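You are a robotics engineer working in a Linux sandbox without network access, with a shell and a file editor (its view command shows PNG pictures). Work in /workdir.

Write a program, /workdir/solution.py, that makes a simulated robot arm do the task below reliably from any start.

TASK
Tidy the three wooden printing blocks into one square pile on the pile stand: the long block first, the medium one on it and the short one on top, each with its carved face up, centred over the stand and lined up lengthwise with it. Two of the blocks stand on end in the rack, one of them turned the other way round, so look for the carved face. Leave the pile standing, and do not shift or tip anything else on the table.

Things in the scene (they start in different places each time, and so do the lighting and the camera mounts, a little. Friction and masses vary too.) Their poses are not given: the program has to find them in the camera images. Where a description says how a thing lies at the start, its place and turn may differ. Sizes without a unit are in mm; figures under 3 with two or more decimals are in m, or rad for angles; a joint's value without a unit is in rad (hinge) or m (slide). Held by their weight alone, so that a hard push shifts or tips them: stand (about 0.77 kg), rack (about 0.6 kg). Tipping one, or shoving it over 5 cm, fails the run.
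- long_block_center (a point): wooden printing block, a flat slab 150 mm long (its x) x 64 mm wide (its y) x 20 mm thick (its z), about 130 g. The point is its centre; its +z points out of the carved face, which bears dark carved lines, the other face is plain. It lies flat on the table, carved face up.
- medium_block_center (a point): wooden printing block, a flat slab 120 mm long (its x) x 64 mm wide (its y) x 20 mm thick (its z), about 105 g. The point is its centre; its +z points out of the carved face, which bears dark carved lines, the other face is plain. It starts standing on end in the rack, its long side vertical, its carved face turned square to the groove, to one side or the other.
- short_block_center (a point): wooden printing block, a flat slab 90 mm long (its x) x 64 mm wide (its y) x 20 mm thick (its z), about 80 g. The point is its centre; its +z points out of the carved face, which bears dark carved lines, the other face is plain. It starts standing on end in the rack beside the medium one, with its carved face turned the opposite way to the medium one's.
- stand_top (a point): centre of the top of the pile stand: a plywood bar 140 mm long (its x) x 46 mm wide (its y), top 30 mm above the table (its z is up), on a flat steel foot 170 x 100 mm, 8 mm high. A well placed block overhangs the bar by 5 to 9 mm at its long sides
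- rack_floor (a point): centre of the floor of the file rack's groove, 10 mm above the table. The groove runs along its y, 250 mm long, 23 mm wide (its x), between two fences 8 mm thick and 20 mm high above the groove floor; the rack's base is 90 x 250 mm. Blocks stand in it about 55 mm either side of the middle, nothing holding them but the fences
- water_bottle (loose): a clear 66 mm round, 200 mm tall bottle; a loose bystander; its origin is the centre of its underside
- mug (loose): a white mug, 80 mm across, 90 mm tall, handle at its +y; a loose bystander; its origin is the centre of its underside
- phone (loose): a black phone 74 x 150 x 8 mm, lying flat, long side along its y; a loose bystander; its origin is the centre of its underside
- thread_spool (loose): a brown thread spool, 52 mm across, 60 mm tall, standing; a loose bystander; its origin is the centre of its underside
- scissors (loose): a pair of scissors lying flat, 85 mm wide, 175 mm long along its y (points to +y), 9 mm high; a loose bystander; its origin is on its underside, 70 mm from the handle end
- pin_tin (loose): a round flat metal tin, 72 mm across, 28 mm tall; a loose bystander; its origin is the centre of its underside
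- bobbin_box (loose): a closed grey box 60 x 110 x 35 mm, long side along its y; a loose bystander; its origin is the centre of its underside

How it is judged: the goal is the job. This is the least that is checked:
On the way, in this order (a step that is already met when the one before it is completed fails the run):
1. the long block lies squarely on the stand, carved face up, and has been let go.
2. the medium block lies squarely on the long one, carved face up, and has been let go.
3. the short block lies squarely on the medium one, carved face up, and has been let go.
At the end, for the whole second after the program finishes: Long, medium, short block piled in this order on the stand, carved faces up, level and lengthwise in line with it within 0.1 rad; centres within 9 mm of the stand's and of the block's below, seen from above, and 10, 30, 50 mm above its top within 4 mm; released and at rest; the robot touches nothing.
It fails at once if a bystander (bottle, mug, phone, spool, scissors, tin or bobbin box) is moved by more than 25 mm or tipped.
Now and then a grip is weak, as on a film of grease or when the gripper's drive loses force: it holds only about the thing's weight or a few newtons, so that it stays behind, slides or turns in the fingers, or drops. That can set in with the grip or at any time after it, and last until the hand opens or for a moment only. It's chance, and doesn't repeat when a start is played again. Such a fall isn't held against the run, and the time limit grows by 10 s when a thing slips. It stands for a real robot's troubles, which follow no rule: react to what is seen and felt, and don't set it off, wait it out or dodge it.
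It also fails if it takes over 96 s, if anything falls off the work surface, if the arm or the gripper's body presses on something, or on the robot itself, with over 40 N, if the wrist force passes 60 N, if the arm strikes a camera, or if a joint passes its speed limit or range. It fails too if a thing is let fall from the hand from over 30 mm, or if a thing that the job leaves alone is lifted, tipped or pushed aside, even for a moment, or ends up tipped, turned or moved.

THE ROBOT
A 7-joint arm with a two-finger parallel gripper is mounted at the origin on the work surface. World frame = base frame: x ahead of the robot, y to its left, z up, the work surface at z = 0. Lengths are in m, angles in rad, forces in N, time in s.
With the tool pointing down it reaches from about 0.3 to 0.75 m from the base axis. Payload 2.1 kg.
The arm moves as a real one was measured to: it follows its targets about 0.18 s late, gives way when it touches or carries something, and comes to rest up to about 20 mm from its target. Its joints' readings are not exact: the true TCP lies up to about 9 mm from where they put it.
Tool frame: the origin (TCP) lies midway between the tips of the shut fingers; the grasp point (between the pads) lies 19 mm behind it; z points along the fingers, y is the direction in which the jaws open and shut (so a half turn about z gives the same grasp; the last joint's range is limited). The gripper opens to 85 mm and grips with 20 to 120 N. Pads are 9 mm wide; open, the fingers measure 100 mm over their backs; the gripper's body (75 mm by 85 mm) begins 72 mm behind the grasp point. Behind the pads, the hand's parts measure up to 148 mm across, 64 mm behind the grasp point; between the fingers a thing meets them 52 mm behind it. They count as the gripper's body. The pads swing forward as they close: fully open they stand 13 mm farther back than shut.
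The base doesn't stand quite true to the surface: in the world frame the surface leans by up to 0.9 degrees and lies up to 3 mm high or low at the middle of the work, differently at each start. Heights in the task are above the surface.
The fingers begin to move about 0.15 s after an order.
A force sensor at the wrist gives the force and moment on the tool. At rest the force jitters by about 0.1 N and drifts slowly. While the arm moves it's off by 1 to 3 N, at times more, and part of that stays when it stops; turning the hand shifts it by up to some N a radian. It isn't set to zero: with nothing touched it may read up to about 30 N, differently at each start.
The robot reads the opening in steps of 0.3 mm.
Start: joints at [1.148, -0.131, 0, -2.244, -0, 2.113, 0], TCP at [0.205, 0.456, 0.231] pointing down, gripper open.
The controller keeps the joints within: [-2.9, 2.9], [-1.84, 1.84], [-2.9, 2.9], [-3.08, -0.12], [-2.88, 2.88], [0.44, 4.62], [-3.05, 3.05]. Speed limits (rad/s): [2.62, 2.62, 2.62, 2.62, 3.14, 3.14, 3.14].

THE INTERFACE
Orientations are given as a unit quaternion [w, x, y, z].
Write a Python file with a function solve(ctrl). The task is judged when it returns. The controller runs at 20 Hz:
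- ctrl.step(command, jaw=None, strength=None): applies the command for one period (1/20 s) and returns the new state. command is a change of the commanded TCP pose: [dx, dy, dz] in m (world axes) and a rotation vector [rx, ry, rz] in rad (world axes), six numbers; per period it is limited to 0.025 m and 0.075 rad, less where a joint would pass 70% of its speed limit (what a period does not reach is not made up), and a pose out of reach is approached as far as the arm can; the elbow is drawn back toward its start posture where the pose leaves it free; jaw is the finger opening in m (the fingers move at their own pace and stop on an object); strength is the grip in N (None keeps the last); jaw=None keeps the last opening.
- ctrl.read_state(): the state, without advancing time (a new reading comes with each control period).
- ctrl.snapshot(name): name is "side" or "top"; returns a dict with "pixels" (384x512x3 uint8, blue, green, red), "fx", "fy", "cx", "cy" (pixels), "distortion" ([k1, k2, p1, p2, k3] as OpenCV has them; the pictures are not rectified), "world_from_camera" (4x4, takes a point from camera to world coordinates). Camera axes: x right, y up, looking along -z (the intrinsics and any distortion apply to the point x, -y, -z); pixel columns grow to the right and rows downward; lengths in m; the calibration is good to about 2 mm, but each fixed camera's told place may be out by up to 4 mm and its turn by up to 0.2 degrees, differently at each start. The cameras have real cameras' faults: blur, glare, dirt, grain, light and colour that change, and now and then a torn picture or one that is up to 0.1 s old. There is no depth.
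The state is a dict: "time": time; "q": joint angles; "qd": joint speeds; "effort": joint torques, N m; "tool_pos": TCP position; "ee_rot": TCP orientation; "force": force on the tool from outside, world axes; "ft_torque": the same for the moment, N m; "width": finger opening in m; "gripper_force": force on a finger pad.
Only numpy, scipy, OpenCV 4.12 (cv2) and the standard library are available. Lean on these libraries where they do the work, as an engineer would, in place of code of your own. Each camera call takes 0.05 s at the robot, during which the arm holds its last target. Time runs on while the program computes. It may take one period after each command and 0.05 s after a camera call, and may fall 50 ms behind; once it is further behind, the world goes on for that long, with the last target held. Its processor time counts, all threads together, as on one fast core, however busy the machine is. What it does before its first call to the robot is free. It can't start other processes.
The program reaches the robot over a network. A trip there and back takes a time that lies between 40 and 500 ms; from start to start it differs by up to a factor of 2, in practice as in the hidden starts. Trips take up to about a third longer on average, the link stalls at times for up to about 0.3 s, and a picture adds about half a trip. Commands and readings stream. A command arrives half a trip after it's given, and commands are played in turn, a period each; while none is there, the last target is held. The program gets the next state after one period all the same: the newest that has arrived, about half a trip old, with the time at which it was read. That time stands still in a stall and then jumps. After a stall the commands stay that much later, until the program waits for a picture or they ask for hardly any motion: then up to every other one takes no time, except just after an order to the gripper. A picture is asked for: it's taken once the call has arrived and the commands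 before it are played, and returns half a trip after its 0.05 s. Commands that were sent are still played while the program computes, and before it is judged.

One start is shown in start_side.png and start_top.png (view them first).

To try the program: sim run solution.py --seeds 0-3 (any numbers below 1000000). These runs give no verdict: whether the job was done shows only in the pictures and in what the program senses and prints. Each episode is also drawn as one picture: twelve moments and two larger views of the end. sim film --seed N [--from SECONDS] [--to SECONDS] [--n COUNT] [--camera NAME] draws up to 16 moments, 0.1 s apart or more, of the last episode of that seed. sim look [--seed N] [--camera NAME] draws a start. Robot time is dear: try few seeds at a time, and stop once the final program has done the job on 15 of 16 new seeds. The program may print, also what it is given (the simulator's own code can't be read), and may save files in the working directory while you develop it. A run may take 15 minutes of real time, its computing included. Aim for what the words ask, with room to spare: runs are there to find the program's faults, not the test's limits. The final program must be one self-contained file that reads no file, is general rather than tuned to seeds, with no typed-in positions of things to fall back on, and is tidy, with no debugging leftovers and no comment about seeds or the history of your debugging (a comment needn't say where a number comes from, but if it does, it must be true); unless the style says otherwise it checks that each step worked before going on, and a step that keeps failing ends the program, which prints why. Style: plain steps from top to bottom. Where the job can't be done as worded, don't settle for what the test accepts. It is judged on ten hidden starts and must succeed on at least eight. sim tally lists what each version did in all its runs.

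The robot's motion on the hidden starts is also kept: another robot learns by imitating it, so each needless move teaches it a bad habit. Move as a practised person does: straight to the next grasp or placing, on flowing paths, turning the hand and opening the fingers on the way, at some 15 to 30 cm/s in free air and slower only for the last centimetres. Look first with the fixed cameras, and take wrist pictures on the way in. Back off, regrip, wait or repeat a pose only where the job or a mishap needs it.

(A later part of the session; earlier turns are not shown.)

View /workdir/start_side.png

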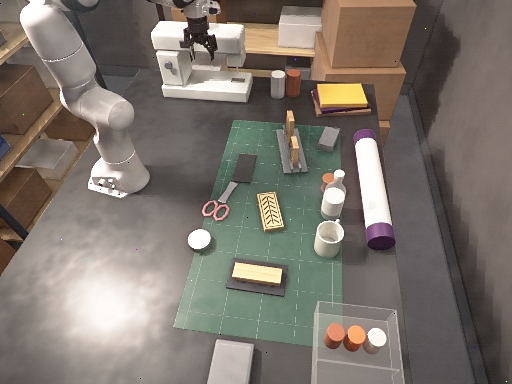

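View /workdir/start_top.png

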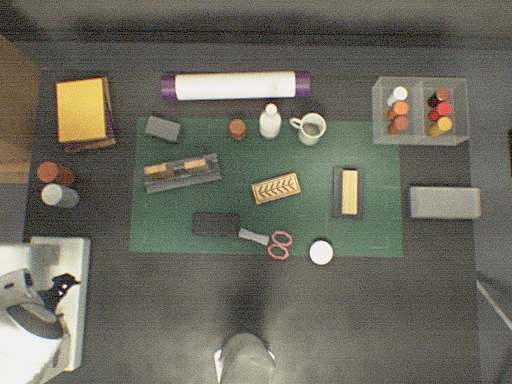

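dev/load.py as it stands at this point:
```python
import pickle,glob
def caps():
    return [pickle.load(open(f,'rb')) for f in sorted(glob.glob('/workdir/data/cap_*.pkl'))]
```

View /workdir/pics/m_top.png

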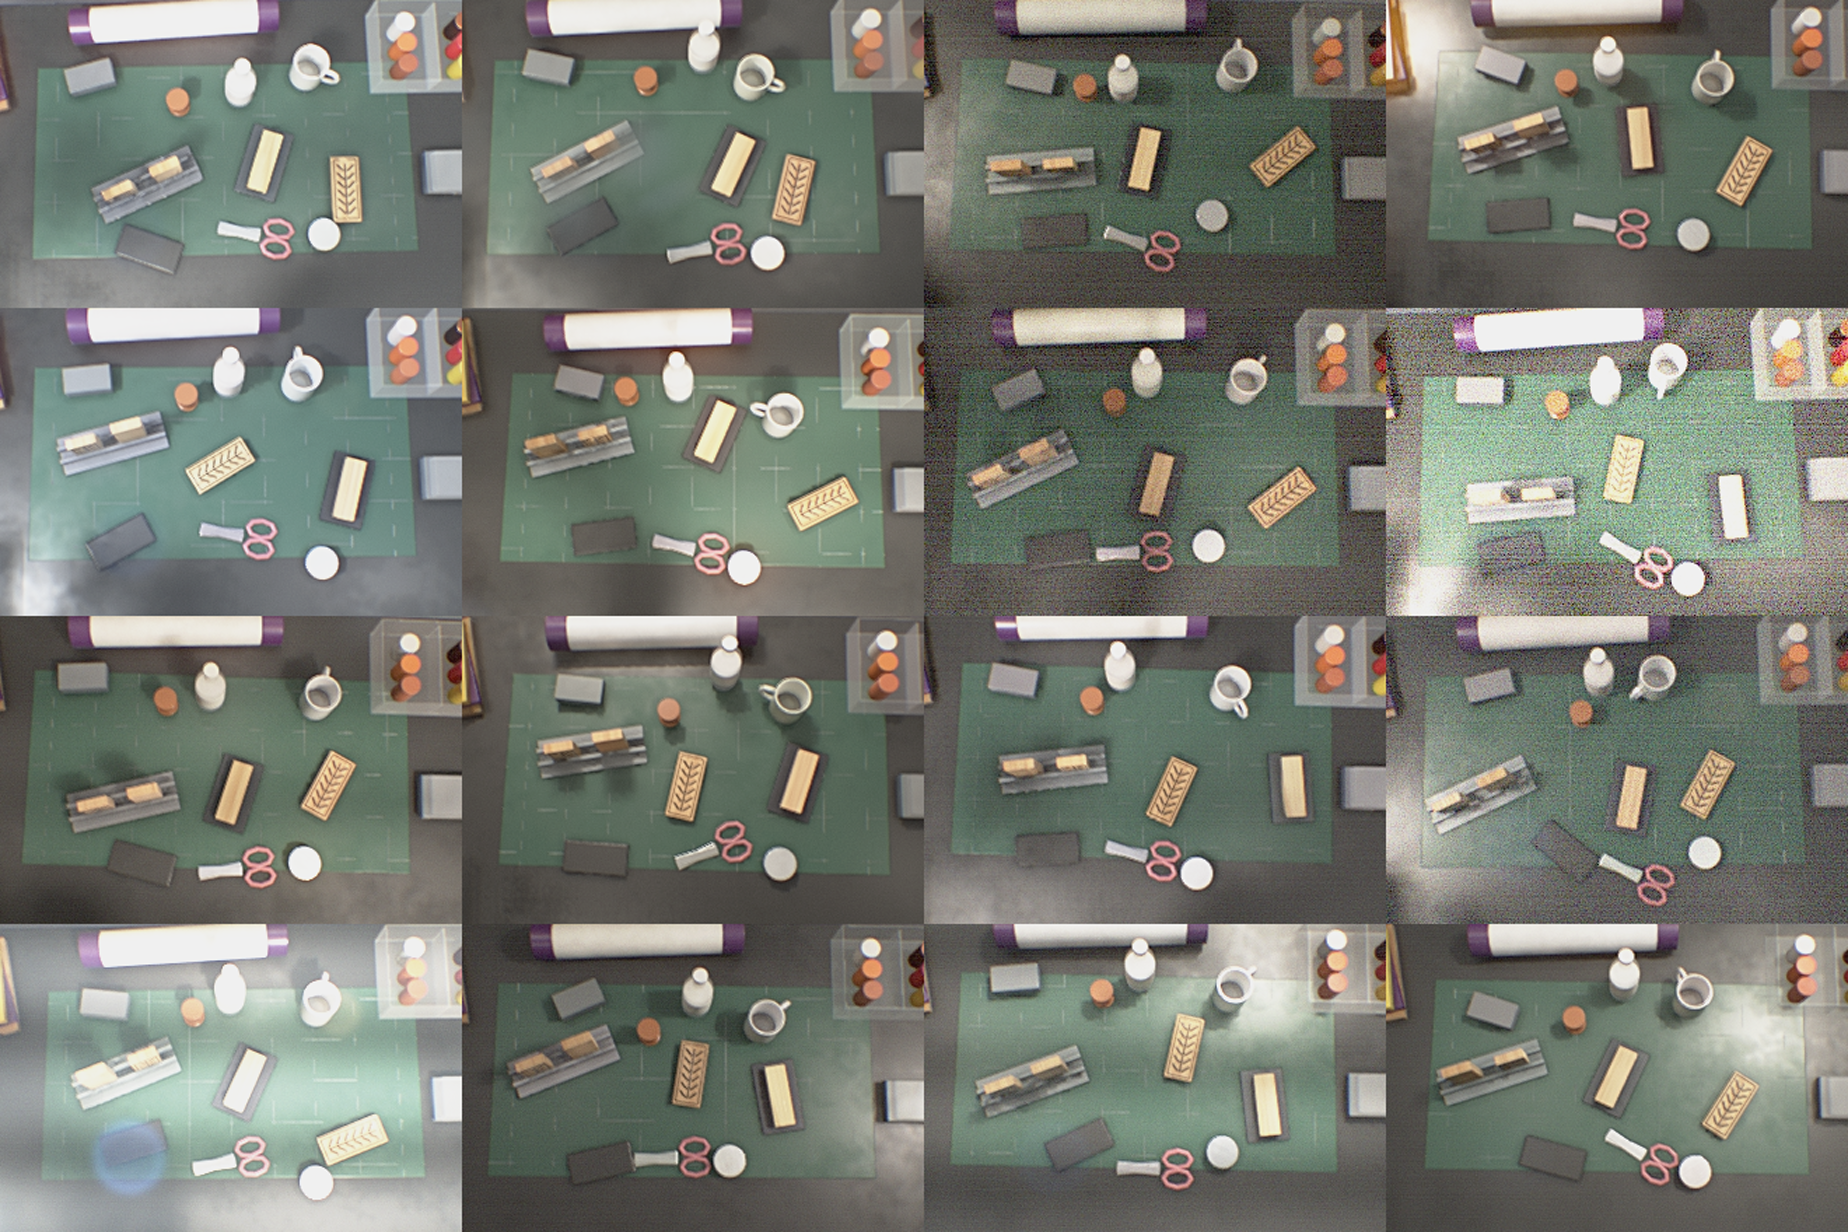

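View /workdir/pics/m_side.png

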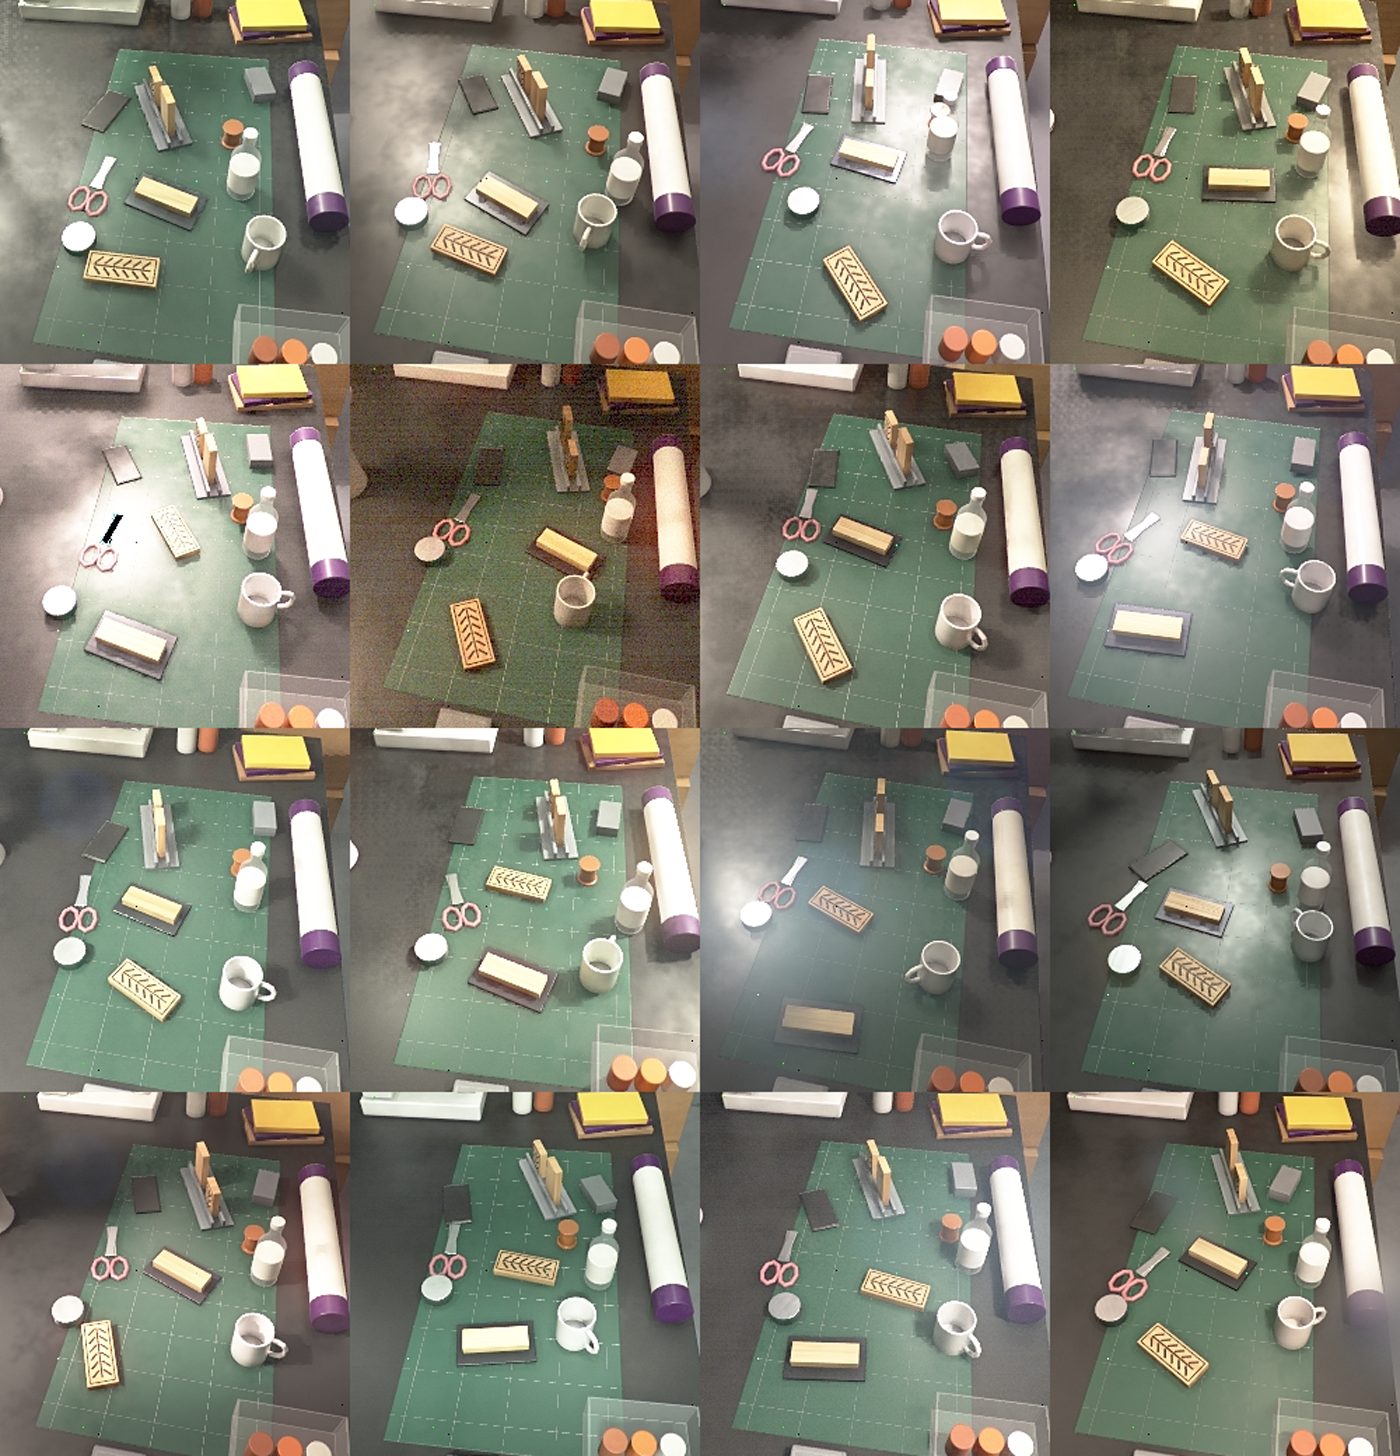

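```bash
cd /workdir; cat > dev/zoom.py <<'E'
import sys; sys.path.insert(0,'/workdir/dev')
from load import *; import cv2,numpy as np
C=caps()
ct=[(148,185),(123,160),(115,168),(128,140),(112,135),(117,140),(98,160),(135,190),(122,185),(130,137),(128,153),(95,175),(125,148),(102,137),(108,158),(105,148)]
cs=[(163,110),(180,95),(170,80),(198,90),(205,95),(218,88),(198,88),(158,95),(160,100),(206,92),(178,95),(172,82),(206,95),(196,88),(178,88),(186,82)]
T=[];S=[]
for c,a,b in zip(C,ct,cs):
    im=np.mean([d['pixels'] for n,d in c['snaps'] if n=='top'],0).astype(np.uint8)
    x,y=int(a[0]/1.4+100),int(a[1]/1.4+70); T.append(cv2.resize(im[y-25:y+25,x-40:x+40],None,fx=6,fy=6,interpolation=cv2.INTER_CUBIC))
    im=np.mean([d['pixels'] for n,d in c['snaps'] if n=='side'],0).astype(np.uint8)
    x,y=int(b[0]/1.4+150),int(b[1]/1.4+90); S.append(cv2.resize(im[y-38:y+30,x-22:x+22],None,fx=5,fy=5,interpolation=cv2.INTER_CUBIC))
cv2.imwrite('pics/zt.png',np.vstack([np.hstack(T[i:i+4]) for i in range(0,16,4)]))
cv2.imwrite('pics/zs.png',np.vstack([np.hstack(S[i:i+8]) for i in range(0,16,8)]))
E
python3 dev/zoom.py
```

View /workdir/pics/zt.png

View /workdir/pics/zs.png

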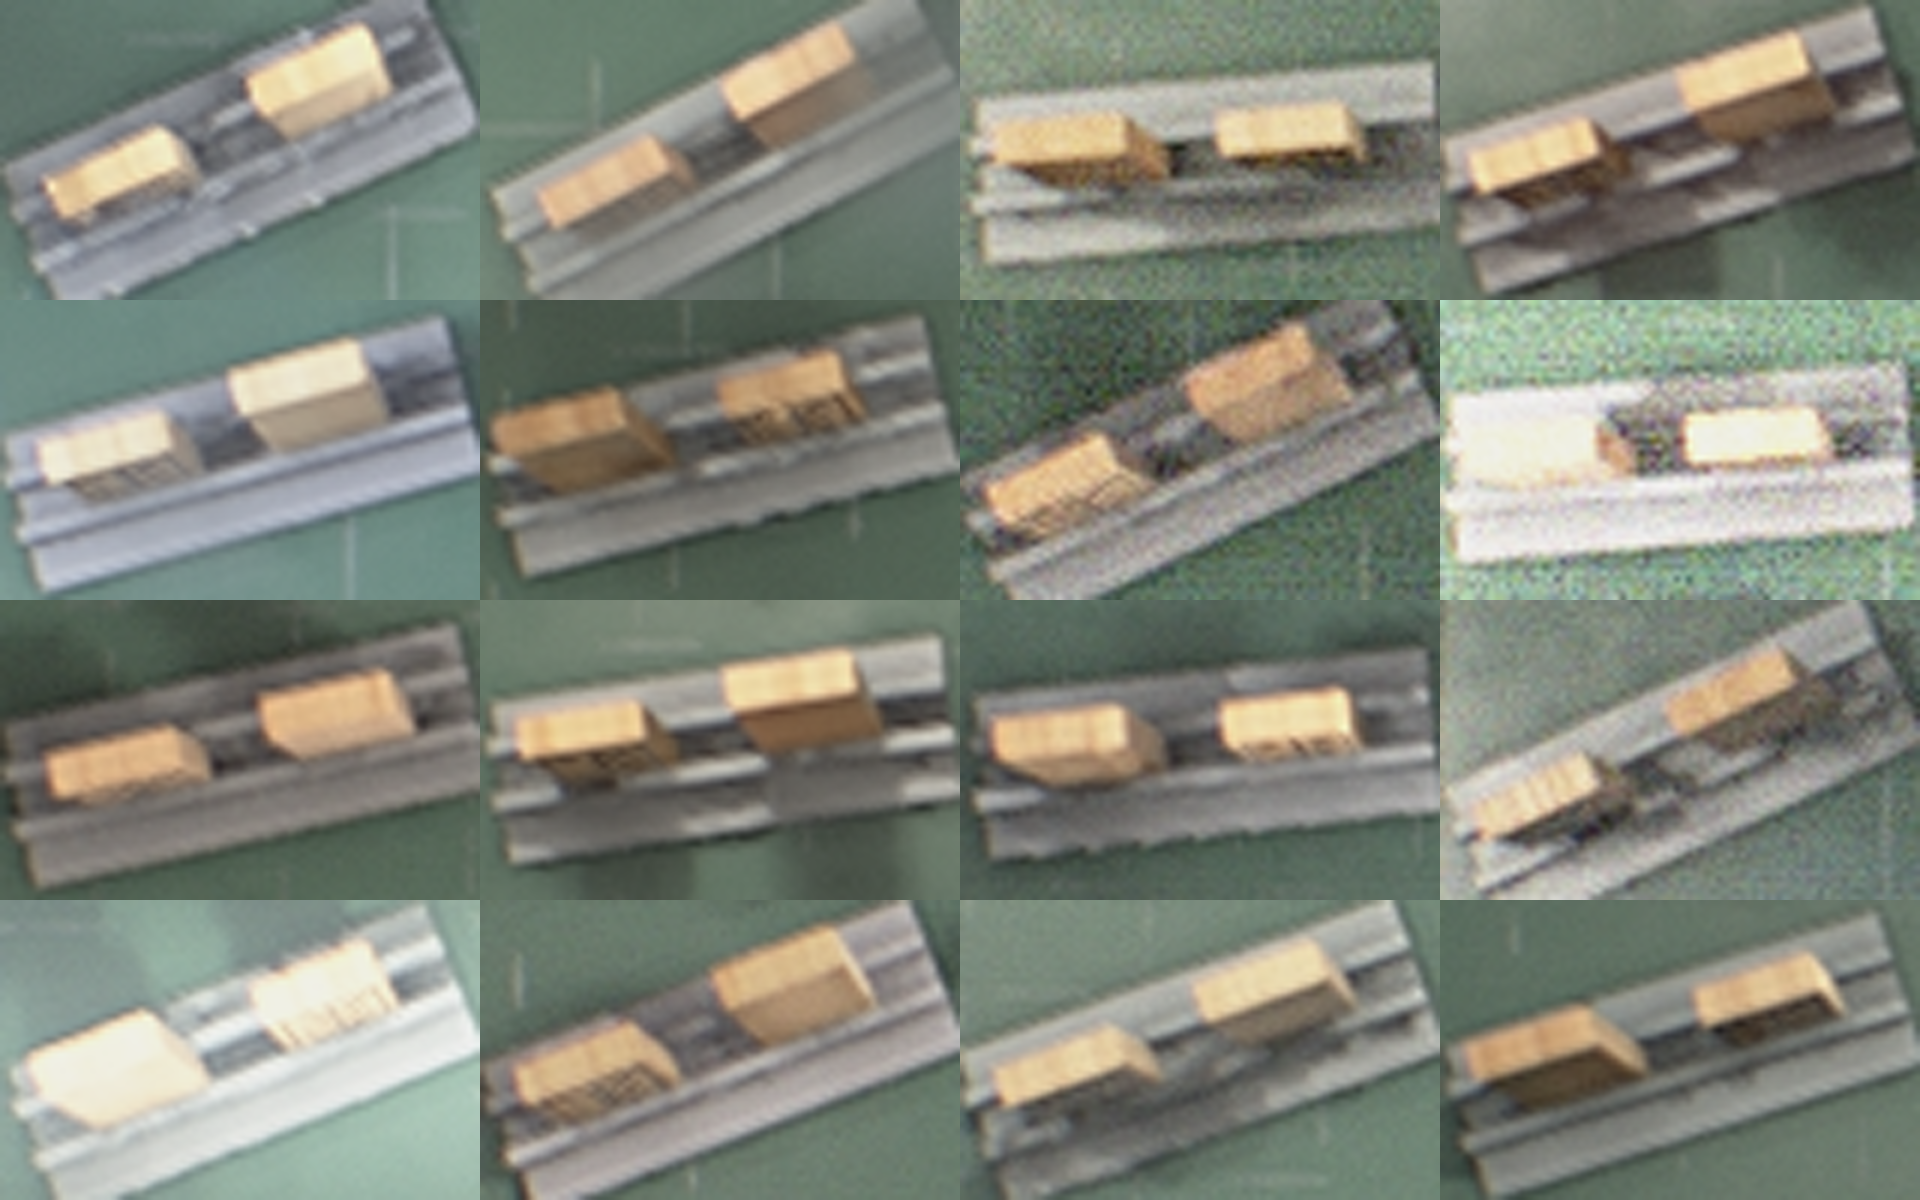

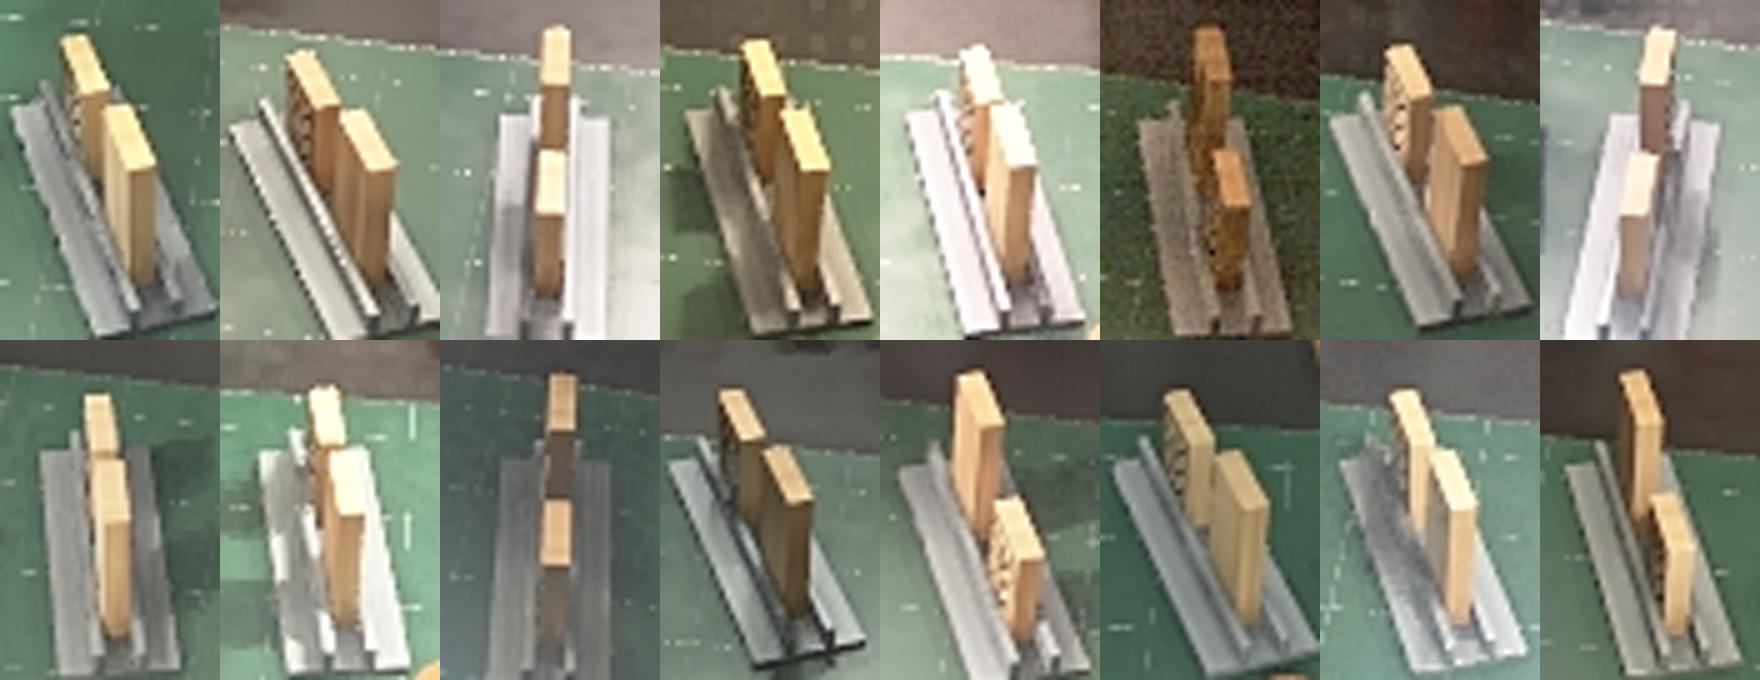

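```bash
cd /workdir; cat > dev/kin.py <<'E'
import numpy as np
from scipy.spatial.transform import Rotation as Rot
DH=[(0,.333,0),(0,0,-np.pi/2),(0,.316,np.pi/2),(.0825,0,np.pi/2),(-.0825,.384,-np.pi/2),(0,0,np.pi/2),(.088,0,np.pi/2)]
def frames(q):
    T=np.eye(4);F=[]
    for (a,d,al),t in zip(DH,q):
        c,s,ca,sa=np.cos(t),np.sin(t),np.cos(al),np.sin(al)
        T=T@np.array([[c,-s,0,a],[s*ca,c*ca,-sa,-sa*d],[s*sa,c*sa,ca,ca*d],[0,0,0,1]]);F.append(T)
    return F
if __name__=='__main__':
    from load import *
    s=caps()[0]['state'];T=frames(s['q'])[-1]
    print(T[:3,:3].T@(s['tool_pos']-T[:3,3])); print(T[:3,:3].T@Rot.from_quat(s['ee_rot'],scalar_first=True).as_matrix())
E
cd dev; python3 kin.py; cd ..; cat > dev/z2.py <<'E'
import sys; sys.path.insert(0,'/workdir/dev')
from load import *; import cv2,numpy as np
C=caps()
a=C[0]['snaps'][1][1]['pixels'][0:90,150:260]; b=C[0]['snaps'][1][1]['pixels'][215:305,190:300]
c=C[8]['snaps'][0][1]['pixels'][150:240,245:355]; d=C[0]['snaps'][0][1]['pixels'][250:340,0:110]
cv2.imwrite('pics/z.png',cv2.resize(np.vstack([np.hstack([a,b]),np.hstack([c,d])]),None,fx=7,fy=7,interpolation=cv2.INTER_CUBIC))
E
python3 dev/z2.py
```

View /workdir/pics/z.png

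```text
[-7.40257739e-17 -6.66359476e-16  2.98426000e-01]
[[ 1.00000000e+00  5.20598089e-17  4.66923958e-17]
 [-1.35006327e-17  1.00000000e+00 -1.78153647e-15]
 [ 5.43206387e-17  1.74074364e-15  1.00000000e+00]]
```

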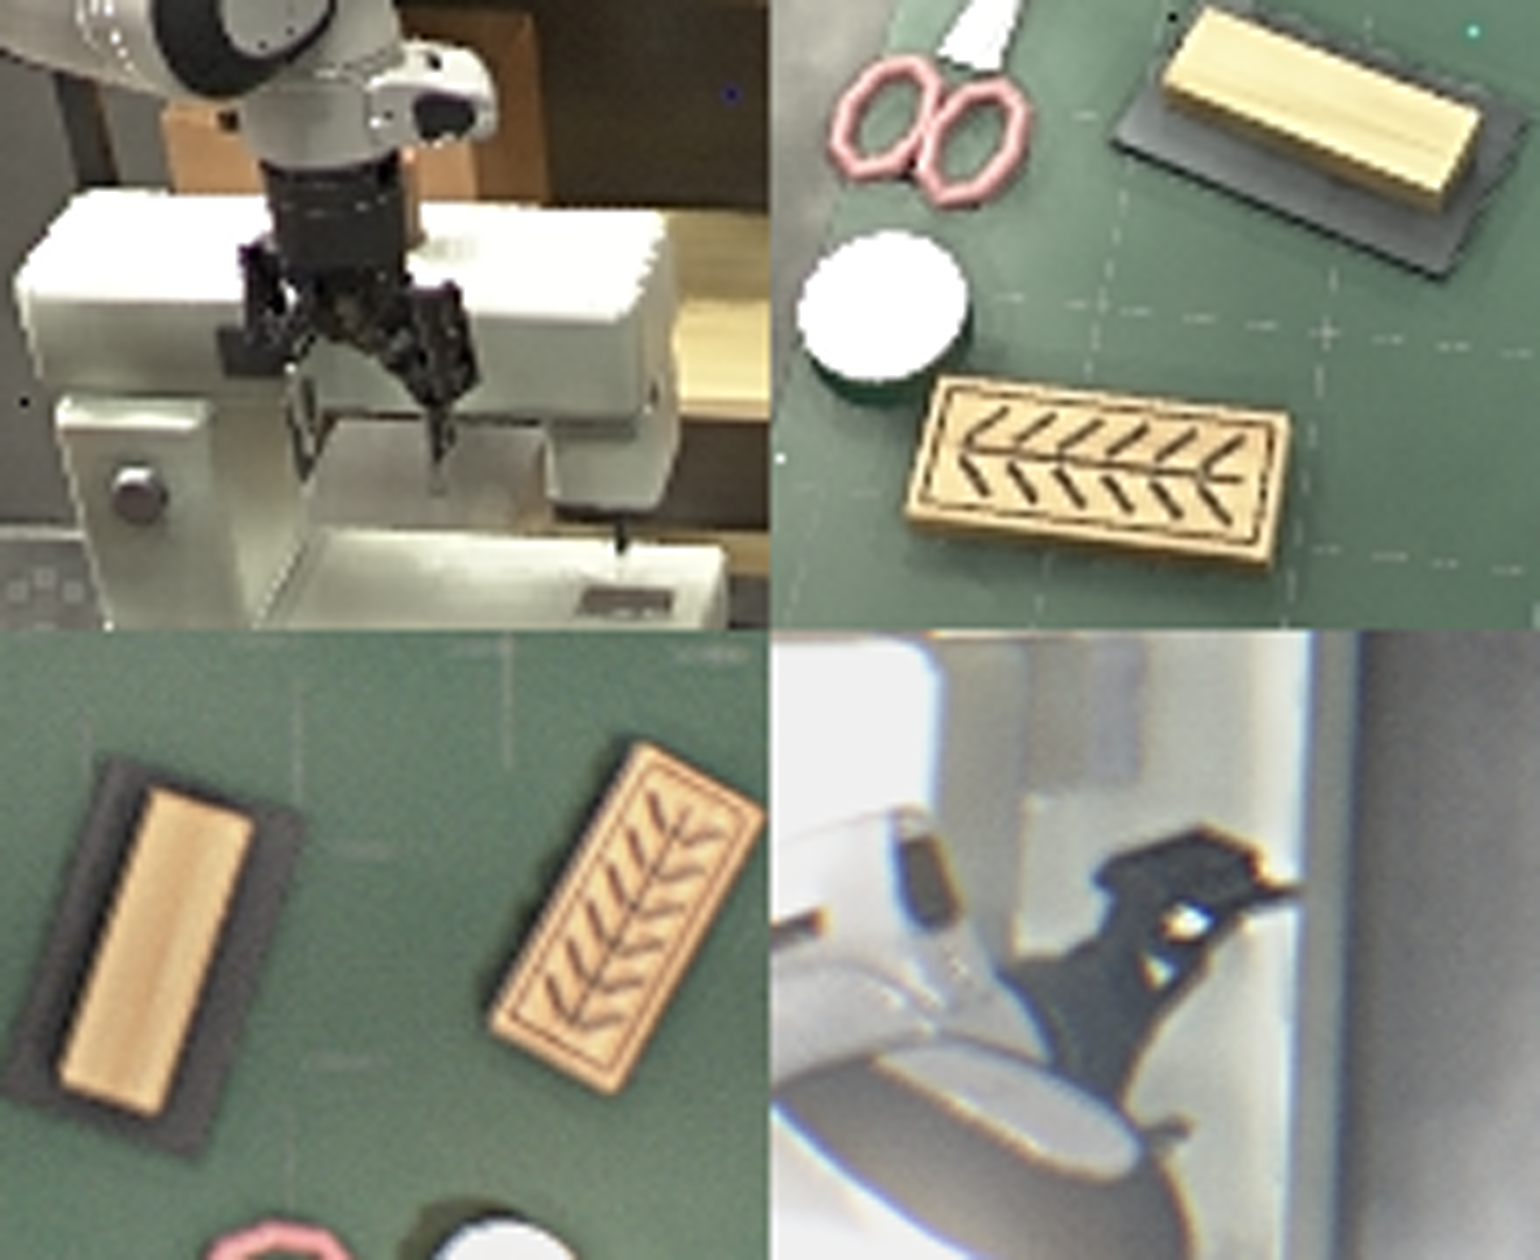

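```bash
cd /workdir; cat > dev/per.py <<'E'
import numpy as np, cv2
from scipy.spatial.transform import Rotation as Rot
from scipy.optimize import minimize
WIDTH,THICK=.064,.020
LENGTH={'long':.150,'medium':.120,'short':.090}
AREA=(0.20,0.85,-0.50,0.50)
def rz(a):
    c,s=np.cos(a),np.sin(a); return np.array([[c,-s,0],[s,c,0],[0,0,1.]])
class View:
    def __init__(self,shots):
        s=shots[0]
        self.K=(s['fx'],s['fy'],s['cx'],s['cy']); self.dist=s['distortion']
        T=np.asarray(s['world_from_camera']); self.R=T[:3,:3]*[1,-1,-1]; self.eye=T[:3,3]
        st=np.array([x['pixels'] for x in shots],np.float32)
        self.bgr=np.median(st,0) if len(shots)>2 else st.mean(0)
        self.wood=self.bgr@np.float32([-1,-.5,2])
        self.grey=self.bgr.mean(2)
    def project(self,p):
        c=(p-self.eye)@self.R
        x,y=c[...,0]/c[...,2],c[...,1]/c[...,2]
        k1,k2,p1,p2,k3=self.dist; r=x*x+y*y; g=1+r*(k1+r*(k2+r*k3))
        return np.stack([self.K[0]*(x*g+2*p1*x*y+p2*(r+2*x*x))+self.K[2],self.K[1]*(y*g+p1*(r+2*y*y)+2*p2*x*y)+self.K[3]],-1)
    def sample(self,img,p,interp=cv2.INTER_LINEAR):
        return cv2.remap(img,self.project(p).astype(np.float32),None,interp,borderMode=cv2.BORDER_REPLICATE)
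    def patch(self,img,c,R,size,res):
        u=(np.arange(round(size[0]/res))+.5)*res-size[0]/2; v=(np.arange(round(size[1]/res))+.5)*res-size[1]/2
        return self.sample(img,c+u[None,:,None]*R[:,0]+v[:,None,None]*R[:,1],cv2.INTER_CUBIC)
def rect_maps(views,L,W,z,res=.003,nyaw=36):
    c=np.array([(AREA[0]+AREA[1])/2,(AREA[2]+AREA[3])/2,z]); size=(round((AREA[1]-AREA[0])/res)*res,round((AREA[3]-AREA[2])/res)*res)
    maps=[v.patch(v.wood,c,np.eye(3),size,res) for v in views]
    out=[]
    n=int(np.hypot(L,W)/2/res)+4
    g=np.mgrid[-n:n+1,-n:n+1]*res
    for k in range(nyaw):
        a=np.pi*k/nyaw; u=g[1]*np.cos(a)+g[0]*np.sin(a); w=-g[1]*np.sin(a)+g[0]*np.cos(a)
        tot=0
        for d,t,h,l in [(u,w,L/2,W/2),(-u,w,L/2,W/2),(w,u,W/2,L/2),(-w,u,W/2,L/2)]:
            e=(h-d)/.004; K=e*np.exp(-e*e/2)*(abs(t)<l)
            K=(np.maximum(K,0)/np.maximum(K,0).sum()+np.minimum(K,0)/-np.minimum(K,0).sum()).astype(np.float32)
            for m in maps: tot=tot+np.tanh(cv2.filter2D(m,-1,K)/60)
        out.append(tot/(4*len(views)))
    return np.array(out),c[:2]-np.array(size)/2+res/2,res
if __name__=='__main__':
    from load import *; import time
    for i,c in enumerate(caps()):
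        V=[View([d for n,d in c['snaps'] if n==nm]) for nm in('top','side')]
        t=time.time(); s=''
        for nm,(L,W,z) in dict(long=(.15,.064,.02),stand=(.14,.046,.03),med=(.064,.02,.13),short=(.064,.02,.1)).items():
            M,o,res=rect_maps(V,L,W,z)
            k,y,x=np.unravel_index(M.argmax(),M.shape); b=M.max(); M2=M.max(0); M2[max(y-10,0):y+10,max(x-10,0):x+10]=0
            s+=' | %s %.3f %.3f %4d %.2f/%.2f'%(nm,o[0]+x*res,o[1]+y*res,(k*5+90)%180-90 if L>.1 else k*5-90,b,M2.max())
        print(i,s,'%.1f'%(time.time()-t))
E
cd dev; python3 per.py
```

```text
0  | long 0.465 -0.342   -5 0.84/0.75 | stand 0.534 -0.153  -15 0.76/0.55 | med 0.459 0.171   30 0.67/0.63 | short 0.465 0.177   30 0.81/0.63 3.0
1  | long 0.465 -0.312  -15 0.92/0.63 | stand 0.525 -0.174  -25 0.84/0.60 | med 0.561 0.117   30 0.80/0.58 | short 0.510 0.216   30 0.81/0.66 3.0
2  | long 0.555 -0.384  -50 0.97/0.67 | stand 0.540 -0.057  -10 0.79/0.64 | med 0.504 0.240   10 0.85/0.63 | short 0.516 0.135   10 0.71/0.63 3.1
3  | long 0.498 -0.351  -30 0.97/0.76 | stand 0.570 -0.108    5 0.95/0.64 | med 0.582 0.138   20 0.84/0.60 | short 0.543 0.249   20 0.85/0.66 3.1
4  | long 0.474 -0.354  -15 0.67/0.53 | stand 0.762 -0.483   -5 0.54/0.54 | med 0.585 0.138   10 0.53/0.52 | short 0.672 0.006   80 0.59/0.55 3.1
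5  | long 0.462 -0.366  -65 0.96/0.80 | stand 0.630 -0.114  -25 0.83/0.61 | med 0.579 0.270   15 0.86/0.66 | short 0.606 0.165   15 0.90/0.67 3.1
6  | long 0.477 -0.375  -55 0.92/0.78 | stand 0.504 -0.084  -15 0.95/0.56 | med 0.567 0.180   25 0.87/0.67 | short 0.516 0.285   30 0.88/0.63 3.1
7  | long 0.540 -0.093  -15 0.75/0.59 | stand 0.849 -0.498   30 0.59/0.58 | med 0.465 0.189   10 0.50/0.48 | short 0.672 0.042   75 0.52/0.48 3.1
8  | long 0.519 -0.318  -30 0.94/0.81 | stand 0.495 -0.099  -15 0.91/0.59 | med 0.483 0.099    5 0.80/0.69 | short 0.456 0.210   25 0.87/0.72 3.2
9  | long 0.510 -0.042  -10 0.84/0.66 | stand 0.528 -0.303  -15 0.69/0.55 | med 0.378 -0.153   10 0.65/0.62 | short 0.576 0.243   15 0.73/0.68 3.1
10  | long 0.480 -0.123  -25 0.87/0.63 | stand 0.498 -0.408    5 0.87/0.60 | med 0.519 0.216   10 0.83/0.70 | short 0.534 0.108   10 0.84/0.63 3.2
11  | long 0.507 -0.282  -30 0.89/0.63 | stand 0.477 -0.102  -10 0.91/0.59 | med 0.516 0.201   25 0.89/0.55 | short 0.465 0.309   25 0.84/0.69 3.3
12  | long 0.405 -0.339  -70 0.79/0.64 | stand 0.417 -0.342  -70 0.54/0.46 | med 0.552 0.246   30 0.62/0.58 | short 0.546 0.273   45 0.57/0.56 3.3
13  | long 0.558 -0.078   -5 0.88/0.71 | stand 0.507 -0.285    5 0.67/0.56 | med 0.609 0.174   25 0.76/0.53 | short 0.564 0.279   30 0.81/0.61 3.4
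14  | long 0.603 -0.150  -10 0.82/0.76 | stand 0.471 -0.339    5 0.77/0.49 | med 0.363 -0.204   80 0.63/0.62 | short 0.495 0.258   30 0.77/0.65 3.4
15  | long 0.480 -0.324  -35 0.90/0.82 | stand 0.540 -0.057  -25 0.90/0.57 | med 0.534 0.288   30 0.89/0.72 | short 0.570 0.183   25 0.83/0.80 3.4
```

```bash
cd /workdir/dev; cat > v.py <<'E'
from per import *; from load import *
C=caps(); rows=[]
for i in (4,7,12,10):
    V=[View([d for n,d in C[i]['snaps'] if n==nm]) for nm in('top','side')]
    r=[]
    for v in V:
        R=rz(np.pi/2)*[-1,1,1]
        p=v.patch(v.bgr,np.array([.53,-.05,.02]),R,(.9,.5),.002); r.append(p)
        lab=cv2.cvtColor(np.clip(p,0,255).astype(np.uint8),cv2.COLOR_BGR2Lab).astype(np.float32)
        w=(p[...,2]-p[...,0])+(p[...,2]-p[...,1]); r.append(np.repeat((w*1.2+100)[...,None],3,2))
    rows.append(np.hstack(r))
cv2.imwrite('../pics/z.png',np.clip(np.vstack(rows),0,255))
for c in C:
    for nm in ('top','side'):
        a=[d['pixels'].astype(np.float32) for n,d in c['snaps'] if n==nm]
        print(nm,np.round([x.mean() for x in a]),np.round(np.std(a[0]-a[1])/1.41,1),np.round(cv2.phaseCorrelate(a[0][...,1].copy(),a[2][...,1].copy())[0],2),end='   ')
    print()
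E
python3 v.py
```

View /workdir/pics/z.png

```text
top [129. 130. 134.] 1.6 [-0.01  0.  ]   side [115. 122. 122.] 3.6 [ 0.01 -0.  ]   
top [109. 104. 106.] 1.7 [-0.  0.]   side [103. 102. 121.] 0.8 [0.   0.01]   
top [ 90. 137. 106.] 16.7 [-0.    0.01]   side [124. 109. 109.] 3.9 [ 0.01 -0.01]   
top [101. 101. 101.] 3.2 [-0.02 -0.  ]   side [104.  94.  94.] 3.4 [-0.01  0.  ]   
top [132. 132. 103.] 1.3 [-0.02  0.08]   side [146. 147. 146.] 4.0 [ 0.01 -0.01]   
top [118.  87. 107.] 7.6 [0.04 0.02]   side [91. 92. 89.] 10.7 [ 0.01 -0.  ]   
top [ 94. 102. 106.] 14.5 [-0.01 -0.04]   side [117. 117.  94.] 6.4 [0.01 0.02]   
top [151. 151. 152.] 22.9 [-0.01 -0.02]   side [111. 105. 145.] 1.7 [-0.03  0.02]   
top [100.  93.  94.] 3.6 [0.01 0.01]   side [130.  87.  95.] 8.5 [ 0.03 -0.01]   
top [ 97. 110. 105.] 3.4 [-0.   -0.02]   side [131. 147. 147.] 5.1 [-0.01 -0.01]   
top [111. 118. 111.] 4.0 [ 0. -0.]   side [95. 92. 89.] 4.0 [-0.   -0.01]   
top [108. 102.  91.] 11.6 [-0. -0.]   side [81. 77. 86.] 1.5 [-0. -0.]   
top [181. 180. 157.] 11.5 [0.03 0.02]   side [115. 143. 129.] 14.0 [-0.    0.03]   
top [ 95. 133. 136.] 8.8 [-0.   -0.05]   side [113. 102.  95.] 7.8 [-0.01  0.01]   
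top [120. 120. 120.] 14.0 [ 0.02 -0.01]   side [115. 138. 133.] 6.3 [-0.01  0.  ]   
top [113. 113. 113.] 2.6 [-0.01  0.  ]   side [107.  93. 132.] 4.1 [ 0.   -0.01]   
[ WARN:0@0.688] global loadsave.cpp:1063 imwrite_ Unsupported depth image for selected encoder is fallbacked to CV_8U.
```

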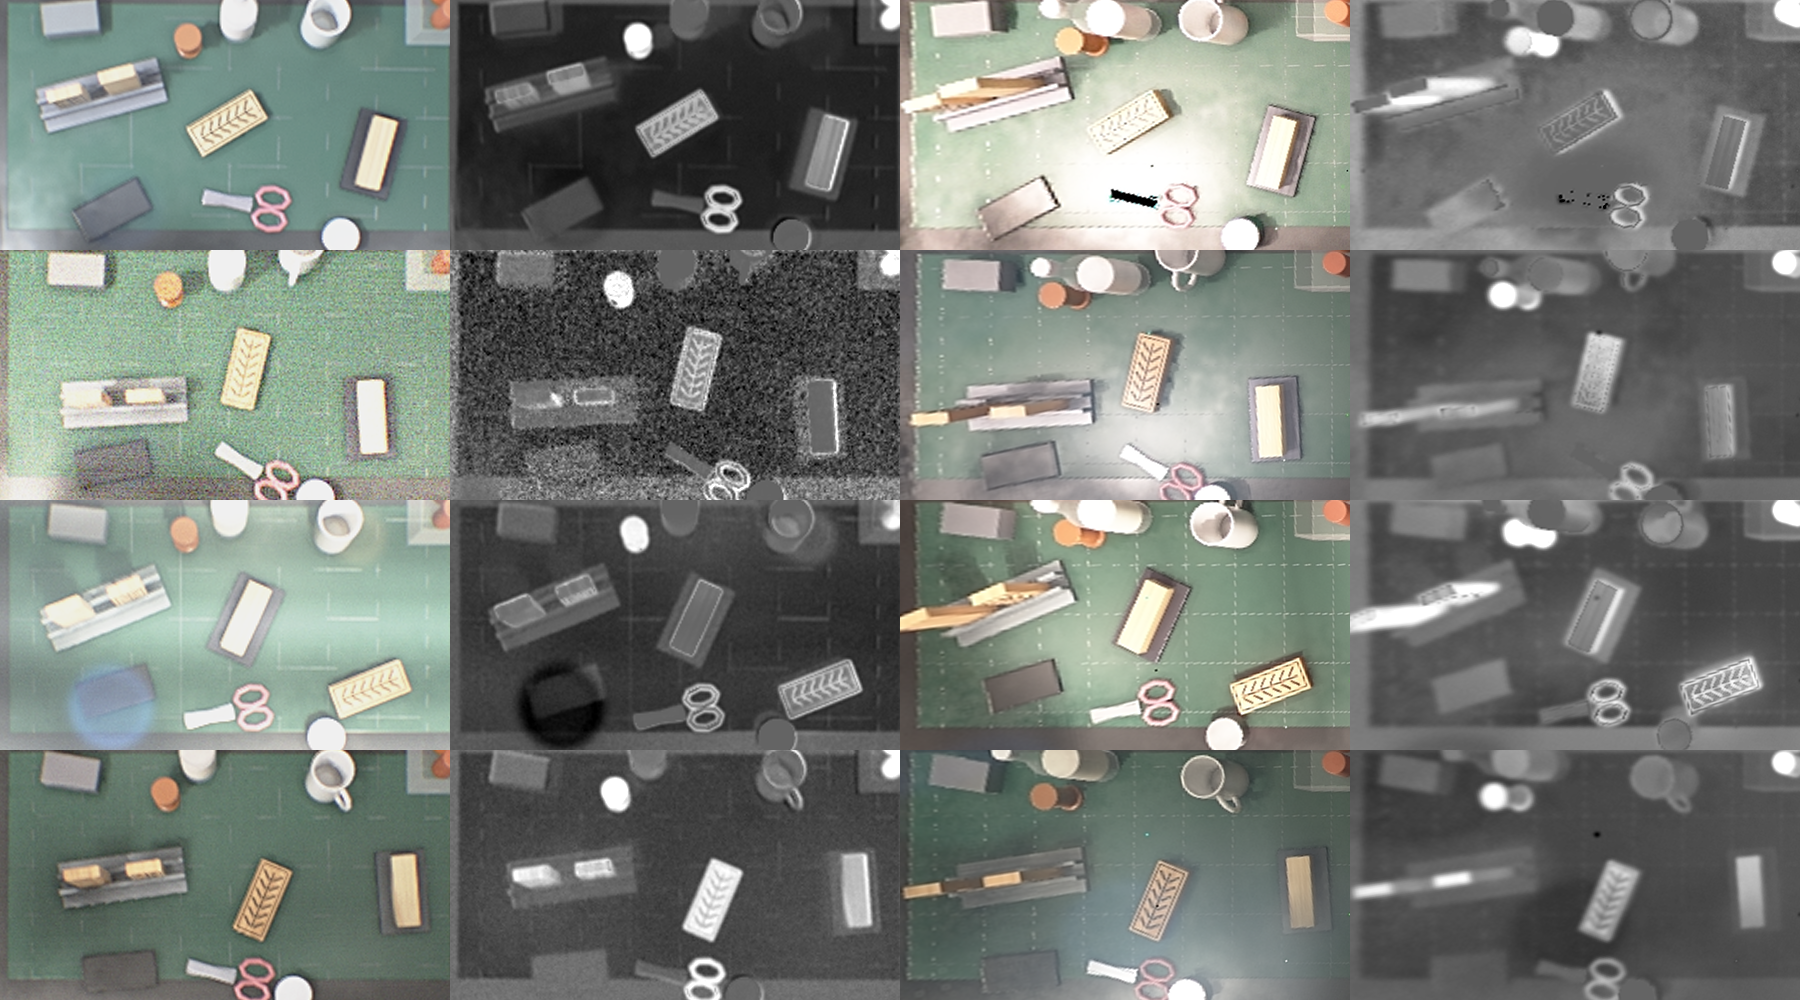

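```bash
cd /workdir/dev; python3 - <<'E'
s=open('per.py').read()
s=s[:s.index('def rect_maps')]
s=s.replace("        self.grey=self.bgr.mean(2)\n","""        self.grey=self.bgr.mean(2)
        mix=np.float32([[.33,.33,.33],[-.5,0,.5],[0,-.7,.7]])
        self.col=self.bgr@mix.T
        soft=cv2.GaussianBlur(self.col,(0,0),.6)
        self.grad=[cv2.Sobel(soft,-1,*d,ksize=1,scale=.5) for d in((1,0),(0,1))]
""")
s+='''
RES=.004
def edge_maps(views,z):
    size=(round((AREA[1]-AREA[0])/RES)*RES,round((AREA[3]-AREA[2])/RES)*RES)
    c=np.array([AREA[0]+size[0]/2,AREA[2]+size[1]/2,z])
    g=np.mgrid[-5:6,-5:6]; out=0
    for v in views:
        p=v.patch(v.col,c,np.eye(3),size,RES); m=[]
        for a in np.arange(18)*np.pi/18:
            t,n=g[1]*np.cos(a)+g[0]*np.sin(a),g[0]*np.cos(a)-g[1]*np.sin(a)
            k=n*np.exp(-n*n/1.6-t*t/12); k/=np.abs(k).sum()/2
            r=cv2.filter2D(p,-1,k.astype(np.float32)); m.append(np.sqrt(cv2.transform(r*r,np.ones((1,3)))))
        m=np.array(m); m=np.maximum(m-np.roll(m,9,0),0)
        out=out+m/(m+15)
    return out/len(views)
def search(rects,count):
    best=None
    maps=[]
    for k in range(36):
        a=k*np.pi/36; R=rz(a)[:2,:2]; tot=0;n=0
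        for E,L,W in rects:
            h,w=E.shape[1]-80,E.shape[2]-80
            for j,(along,across) in enumerate([(L,W),(W,L)]):
                for s in np.linspace(-along/2+.01,along/2-.01,max(2,round(along/.025))):
                    for side in(-.5,.5):
                        dx,dy=np.rint(R@((s,side*across) if j==0 else(side*across,s))/RES).astype(int)+40
                        tot=tot+E[(k//2+9*j)%18,dy:dy+h,dx:dx+w];n+=1
        maps.append(tot/n)
    maps=np.array(maps); top,arg=maps.max(0),maps.argmax(0); out=[]
    for _ in range(count):
        y,x=np.unravel_index(top.argmax(),top.shape)
        out.append((np.array([AREA[0]+(x+.5)*RES,AREA[2]+(y+.5)*RES,arg[y,x]*np.pi/36]),top[y,x]))
        top[max(y-3,0):y+4,max(x-3,0):x+4]=0
    return out
def pad(E): return np.pad(E,((0,0),(40,40),(40,40)))
def box(size,centre): return np.array(size,float),np.array(centre,float)
STAND=[box((.17,.1,.008),(0,0,.004)),box((.14,.046,.022),(0,0,.019))]
RACK=[box((.25,.09,.01),(0,0,.005)),box((.25,.008,.02),(0,.0155,.02)),box((.25,.008,.02),(0,-.0155,.02))]
def visible_edges(boxes,eye,others=()):
    segs=[]
    for size,c in boxes:
        for ax in range(3):
            i,j=(ax+1)%3,(ax+2)%3; n=max(1,round(size[ax]/.03))
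            for si in(-.5,.5):
                for sj in(-.5,.5):
                    p=np.tile(c,(n*5,1)); p[:,i]+=si*size[i]; p[:,j]+=sj*size[j]
                    p[:,ax]+=((np.arange(n*5)+.5)/(n*5)-.5)*max(size[ax]-.004,size[ax]/2)
                    segs.append(p.reshape(n,5,3))
    segs=np.concatenate(segs); d=eye-segs; hid=np.zeros(segs.shape[:2],bool)
    for size,c in list(boxes)+list(others):
        a,b=(c-size/2+1e-4-segs)/d,(c+size/2-1e-4-segs)/d
        hid|=np.maximum(np.minimum(a,b).max(-1),0)<np.maximum(a,b).min(-1)
    return segs[~hid.any(1)]
def edge_score(v,segs):
    px=v.project(segs); t=px[:,-1]-px[:,0]; px=px.astype(np.float32)
    gx,gy=(cv2.remap(g,px,None,cv2.INTER_CUBIC).mean(1) for g in v.grad)
    L=np.linalg.norm(t,axis=1)
    m=np.linalg.norm(gx*t[:,1:]-gy*t[:,:1],axis=1)/L
    return (L*m/(m+25)).sum()/L.sum()
def fit_edges(views,boxes,pose,others=(),z=0.,step=.003,free=(0,1,2)):
    R=rz(pose[2]); o=np.array([pose[0],pose[1],z])
    segs=[visible_edges(boxes,(v.eye-o)@R,others) for v in views]
    B=np.array([[R[0,0],R[1,0],0],[R[0,1],R[1,1],0],[0,0,12]])[list(free)]*step
    def cost(u):
        p=pose+u@B; R=rz(p[2]).T; o=(p[0],p[1],z)
        return -np.mean([edge_score(v,s@R+o) for v,s in zip(views,segs)])
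    n=len(free)
    r=minimize(cost,np.zeros(n),method='Nelder-Mead',options=dict(initial_simplex=np.vstack([np.zeros(n),np.eye(n)])-1/(n+1),xatol=.04,fatol=1e-3))
    return pose+r.x@B,-r.fun
if __name__=='__main__':
    from load import *; import time,pickle
    res=[]
    for i,c in enumerate(caps()):
        V=[View([d for n,d in c['snaps'] if n==nm]) for nm in('top','side')]
        t=time.time(); s=''
        E={z:pad(edge_maps(V,z)) for z in(.009,.02,.03)}; r={}
        for nm,rects,boxes in [('long',[(E[.02],.15,.064)],[box((.15,.064,.02),(0,0,.01))]),('stand',[(E[.009],.17,.1),(E[.03],.14,.046)],STAND),('rack',[(E[.009],.25,.09)],RACK[:1])]:
            cand=search(rects,8); p=cand[0][0]
            o=[b for a,b in cand if np.hypot(*(a-p)[:2])>.03]+[0]
            f=[fit_edges([v],boxes,p) for v in V]; d=f[1][0]-f[0][0]; r[nm]=[a for a,b in f]
            s+=' | %s %.3f %.3f %4d %.2f/%.2f d(%4.1f %4.1f %4.1f)'%(nm,p[0],p[1],np.degrees(p[2]),cand[0][1],o[0],d[0]*1e3,d[1]*1e3,np.degrees(d[2]))
        res.append(r)
        print('%2d'%i,s,'%.1f'%(time.time()-t))
    pickle.dump(res,open('../data/res.pkl','wb'))
'''
open('per.py','w').write(s)
E
python3 per.py
```

```text
 0  | long 0.466 -0.342    0 0.66/0.61 d( 4.5 -9.0 -0.8) | stand 0.534 -0.154  160 0.50/0.42 d( 7.0 -10.8 -0.6) | rack 0.490 0.118  115 0.60/0.49 d( 3.2 -5.2 -0.1) 0.2
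 1  | long 0.466 -0.310  165 0.74/0.58 d(-5.4 -1.3  0.0) | stand 0.522 -0.174  155 0.64/0.43 d(-4.5 -1.7  0.1) | rack 0.534 0.166  115 0.58/0.45 d(-3.8  0.2  0.1) 0.2
 2  | long 0.554 -0.382  130 0.82/0.59 d(-1.8  3.9  0.1) | stand 0.542 -0.058  170 0.65/0.43 d(-2.8  2.3 -1.0) | rack 0.510 0.190   95 0.69/0.51 d(-2.1  0.8  0.2) 0.2
 3  | long 0.498 -0.350  149 0.81/0.60 d( 0.8 -0.7  0.5) | stand 0.570 -0.106    5 0.67/0.42 d( 1.0 -1.3  0.7) | rack 0.562 0.194  109 0.63/0.46 d( 1.9 -2.7  0.1) 0.2
 4  | long 0.534 -0.054  119 0.70/0.64 d( 2.3 -2.1  0.1) | stand 0.474 -0.354  165 0.63/0.50 d( 5.1 -6.5  0.1) | rack 0.594 0.202  105 0.68/0.49 d( 1.1  1.6 -0.2) 0.2
 5  | long 0.462 -0.366  115 0.80/0.68 d( 1.7  2.2  0.2) | stand 0.630 -0.114  160 0.59/0.39 d( 5.1  0.8 -1.3) | rack 0.590 0.214  105 0.66/0.49 d(-0.6  0.1  0.4) 0.2
 6  | long 0.478 -0.374  130 0.78/0.58 d( 2.6  5.5 -0.3) | stand 0.506 -0.086  165 0.60/0.40 d( 5.5  3.9 -0.9) | rack 0.542 0.230  115 0.59/0.46 d( 5.6  3.5 -0.1) 0.2
 7  | long 0.538 -0.090  165 0.72/0.58 d(-7.5 -0.8 -0.0) | stand 0.442 -0.342    0 0.61/0.45 d(-3.8 -1.3 -0.1) | rack 0.474 0.154   95 0.56/0.42 d(-9.3 -0.9  0.2) 0.2
 8  | long 0.518 -0.318  149 0.74/0.58 d(-0.7 -1.4 -1.9) | stand 0.498 -0.098  160 0.57/0.39 d( 0.9 -6.6 -0.0) | rack 0.470 0.158  105 0.60/0.44 d(-0.6 -6.1  0.2) 0.2
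 9  | long 0.510 -0.038  170 0.80/0.59 d(-0.8  2.9 -0.1) | stand 0.526 -0.298  165 0.63/0.45 d( 1.5  0.5 -0.1) | rack 0.586 0.186  100 0.64/0.51 d(-2.1  3.4 -0.0) 0.2
10  | long 0.478 -0.122  155 0.68/0.49 d(-2.2  7.9  0.0) | stand 0.498 -0.406    0 0.48/0.34 d(-0.4  7.4 -1.0) | rack 0.526 0.154  100 0.50/0.40 d(-1.7 -1.1  0.3) 0.2
11  | long 0.506 -0.282  149 0.73/0.53 d(-5.5 -0.1 -0.0) | stand 0.478 -0.102  170 0.62/0.43 d(-4.0 -0.5 -0.1) | rack 0.490 0.254  115 0.60/0.45 d(-4.1  1.0 -0.4) 0.2
12  | long 0.406 -0.342  109 0.77/0.68 d( 4.8 -0.4 -0.3) | stand 0.546 -0.094  155 0.58/0.43 d( 8.3 -0.7  0.8) | rack 0.570 0.190  109 0.59/0.46 d( 6.6 -0.1  0.5) 0.2
13  | long 0.558 -0.074  170 0.70/0.67 d(-5.3  4.6  0.6) | stand 0.506 -0.282   10 0.66/0.43 d(-0.9  3.2  0.5) | rack 0.586 0.226  115 0.59/0.42 d(-6.6  1.2  0.1) 0.2
14  | long 0.602 -0.150  170 0.70/0.67 d( 0.5 -5.5  0.4) | stand 0.474 -0.338    5 0.65/0.43 d( 3.3 -1.1  0.2) | rack 0.518 0.206  109 0.55/0.45 d( 2.4 -6.5 -0.2) 0.2
15  | long 0.482 -0.326  149 0.70/0.67 d( 0.0 -3.9 -0.2) | stand 0.542 -0.058  155 0.61/0.42 d( 2.8 -5.9 -0.1) | rack 0.550 0.238  109 0.66/0.51 d( 0.0 -2.3 -0.1) 0.2
```

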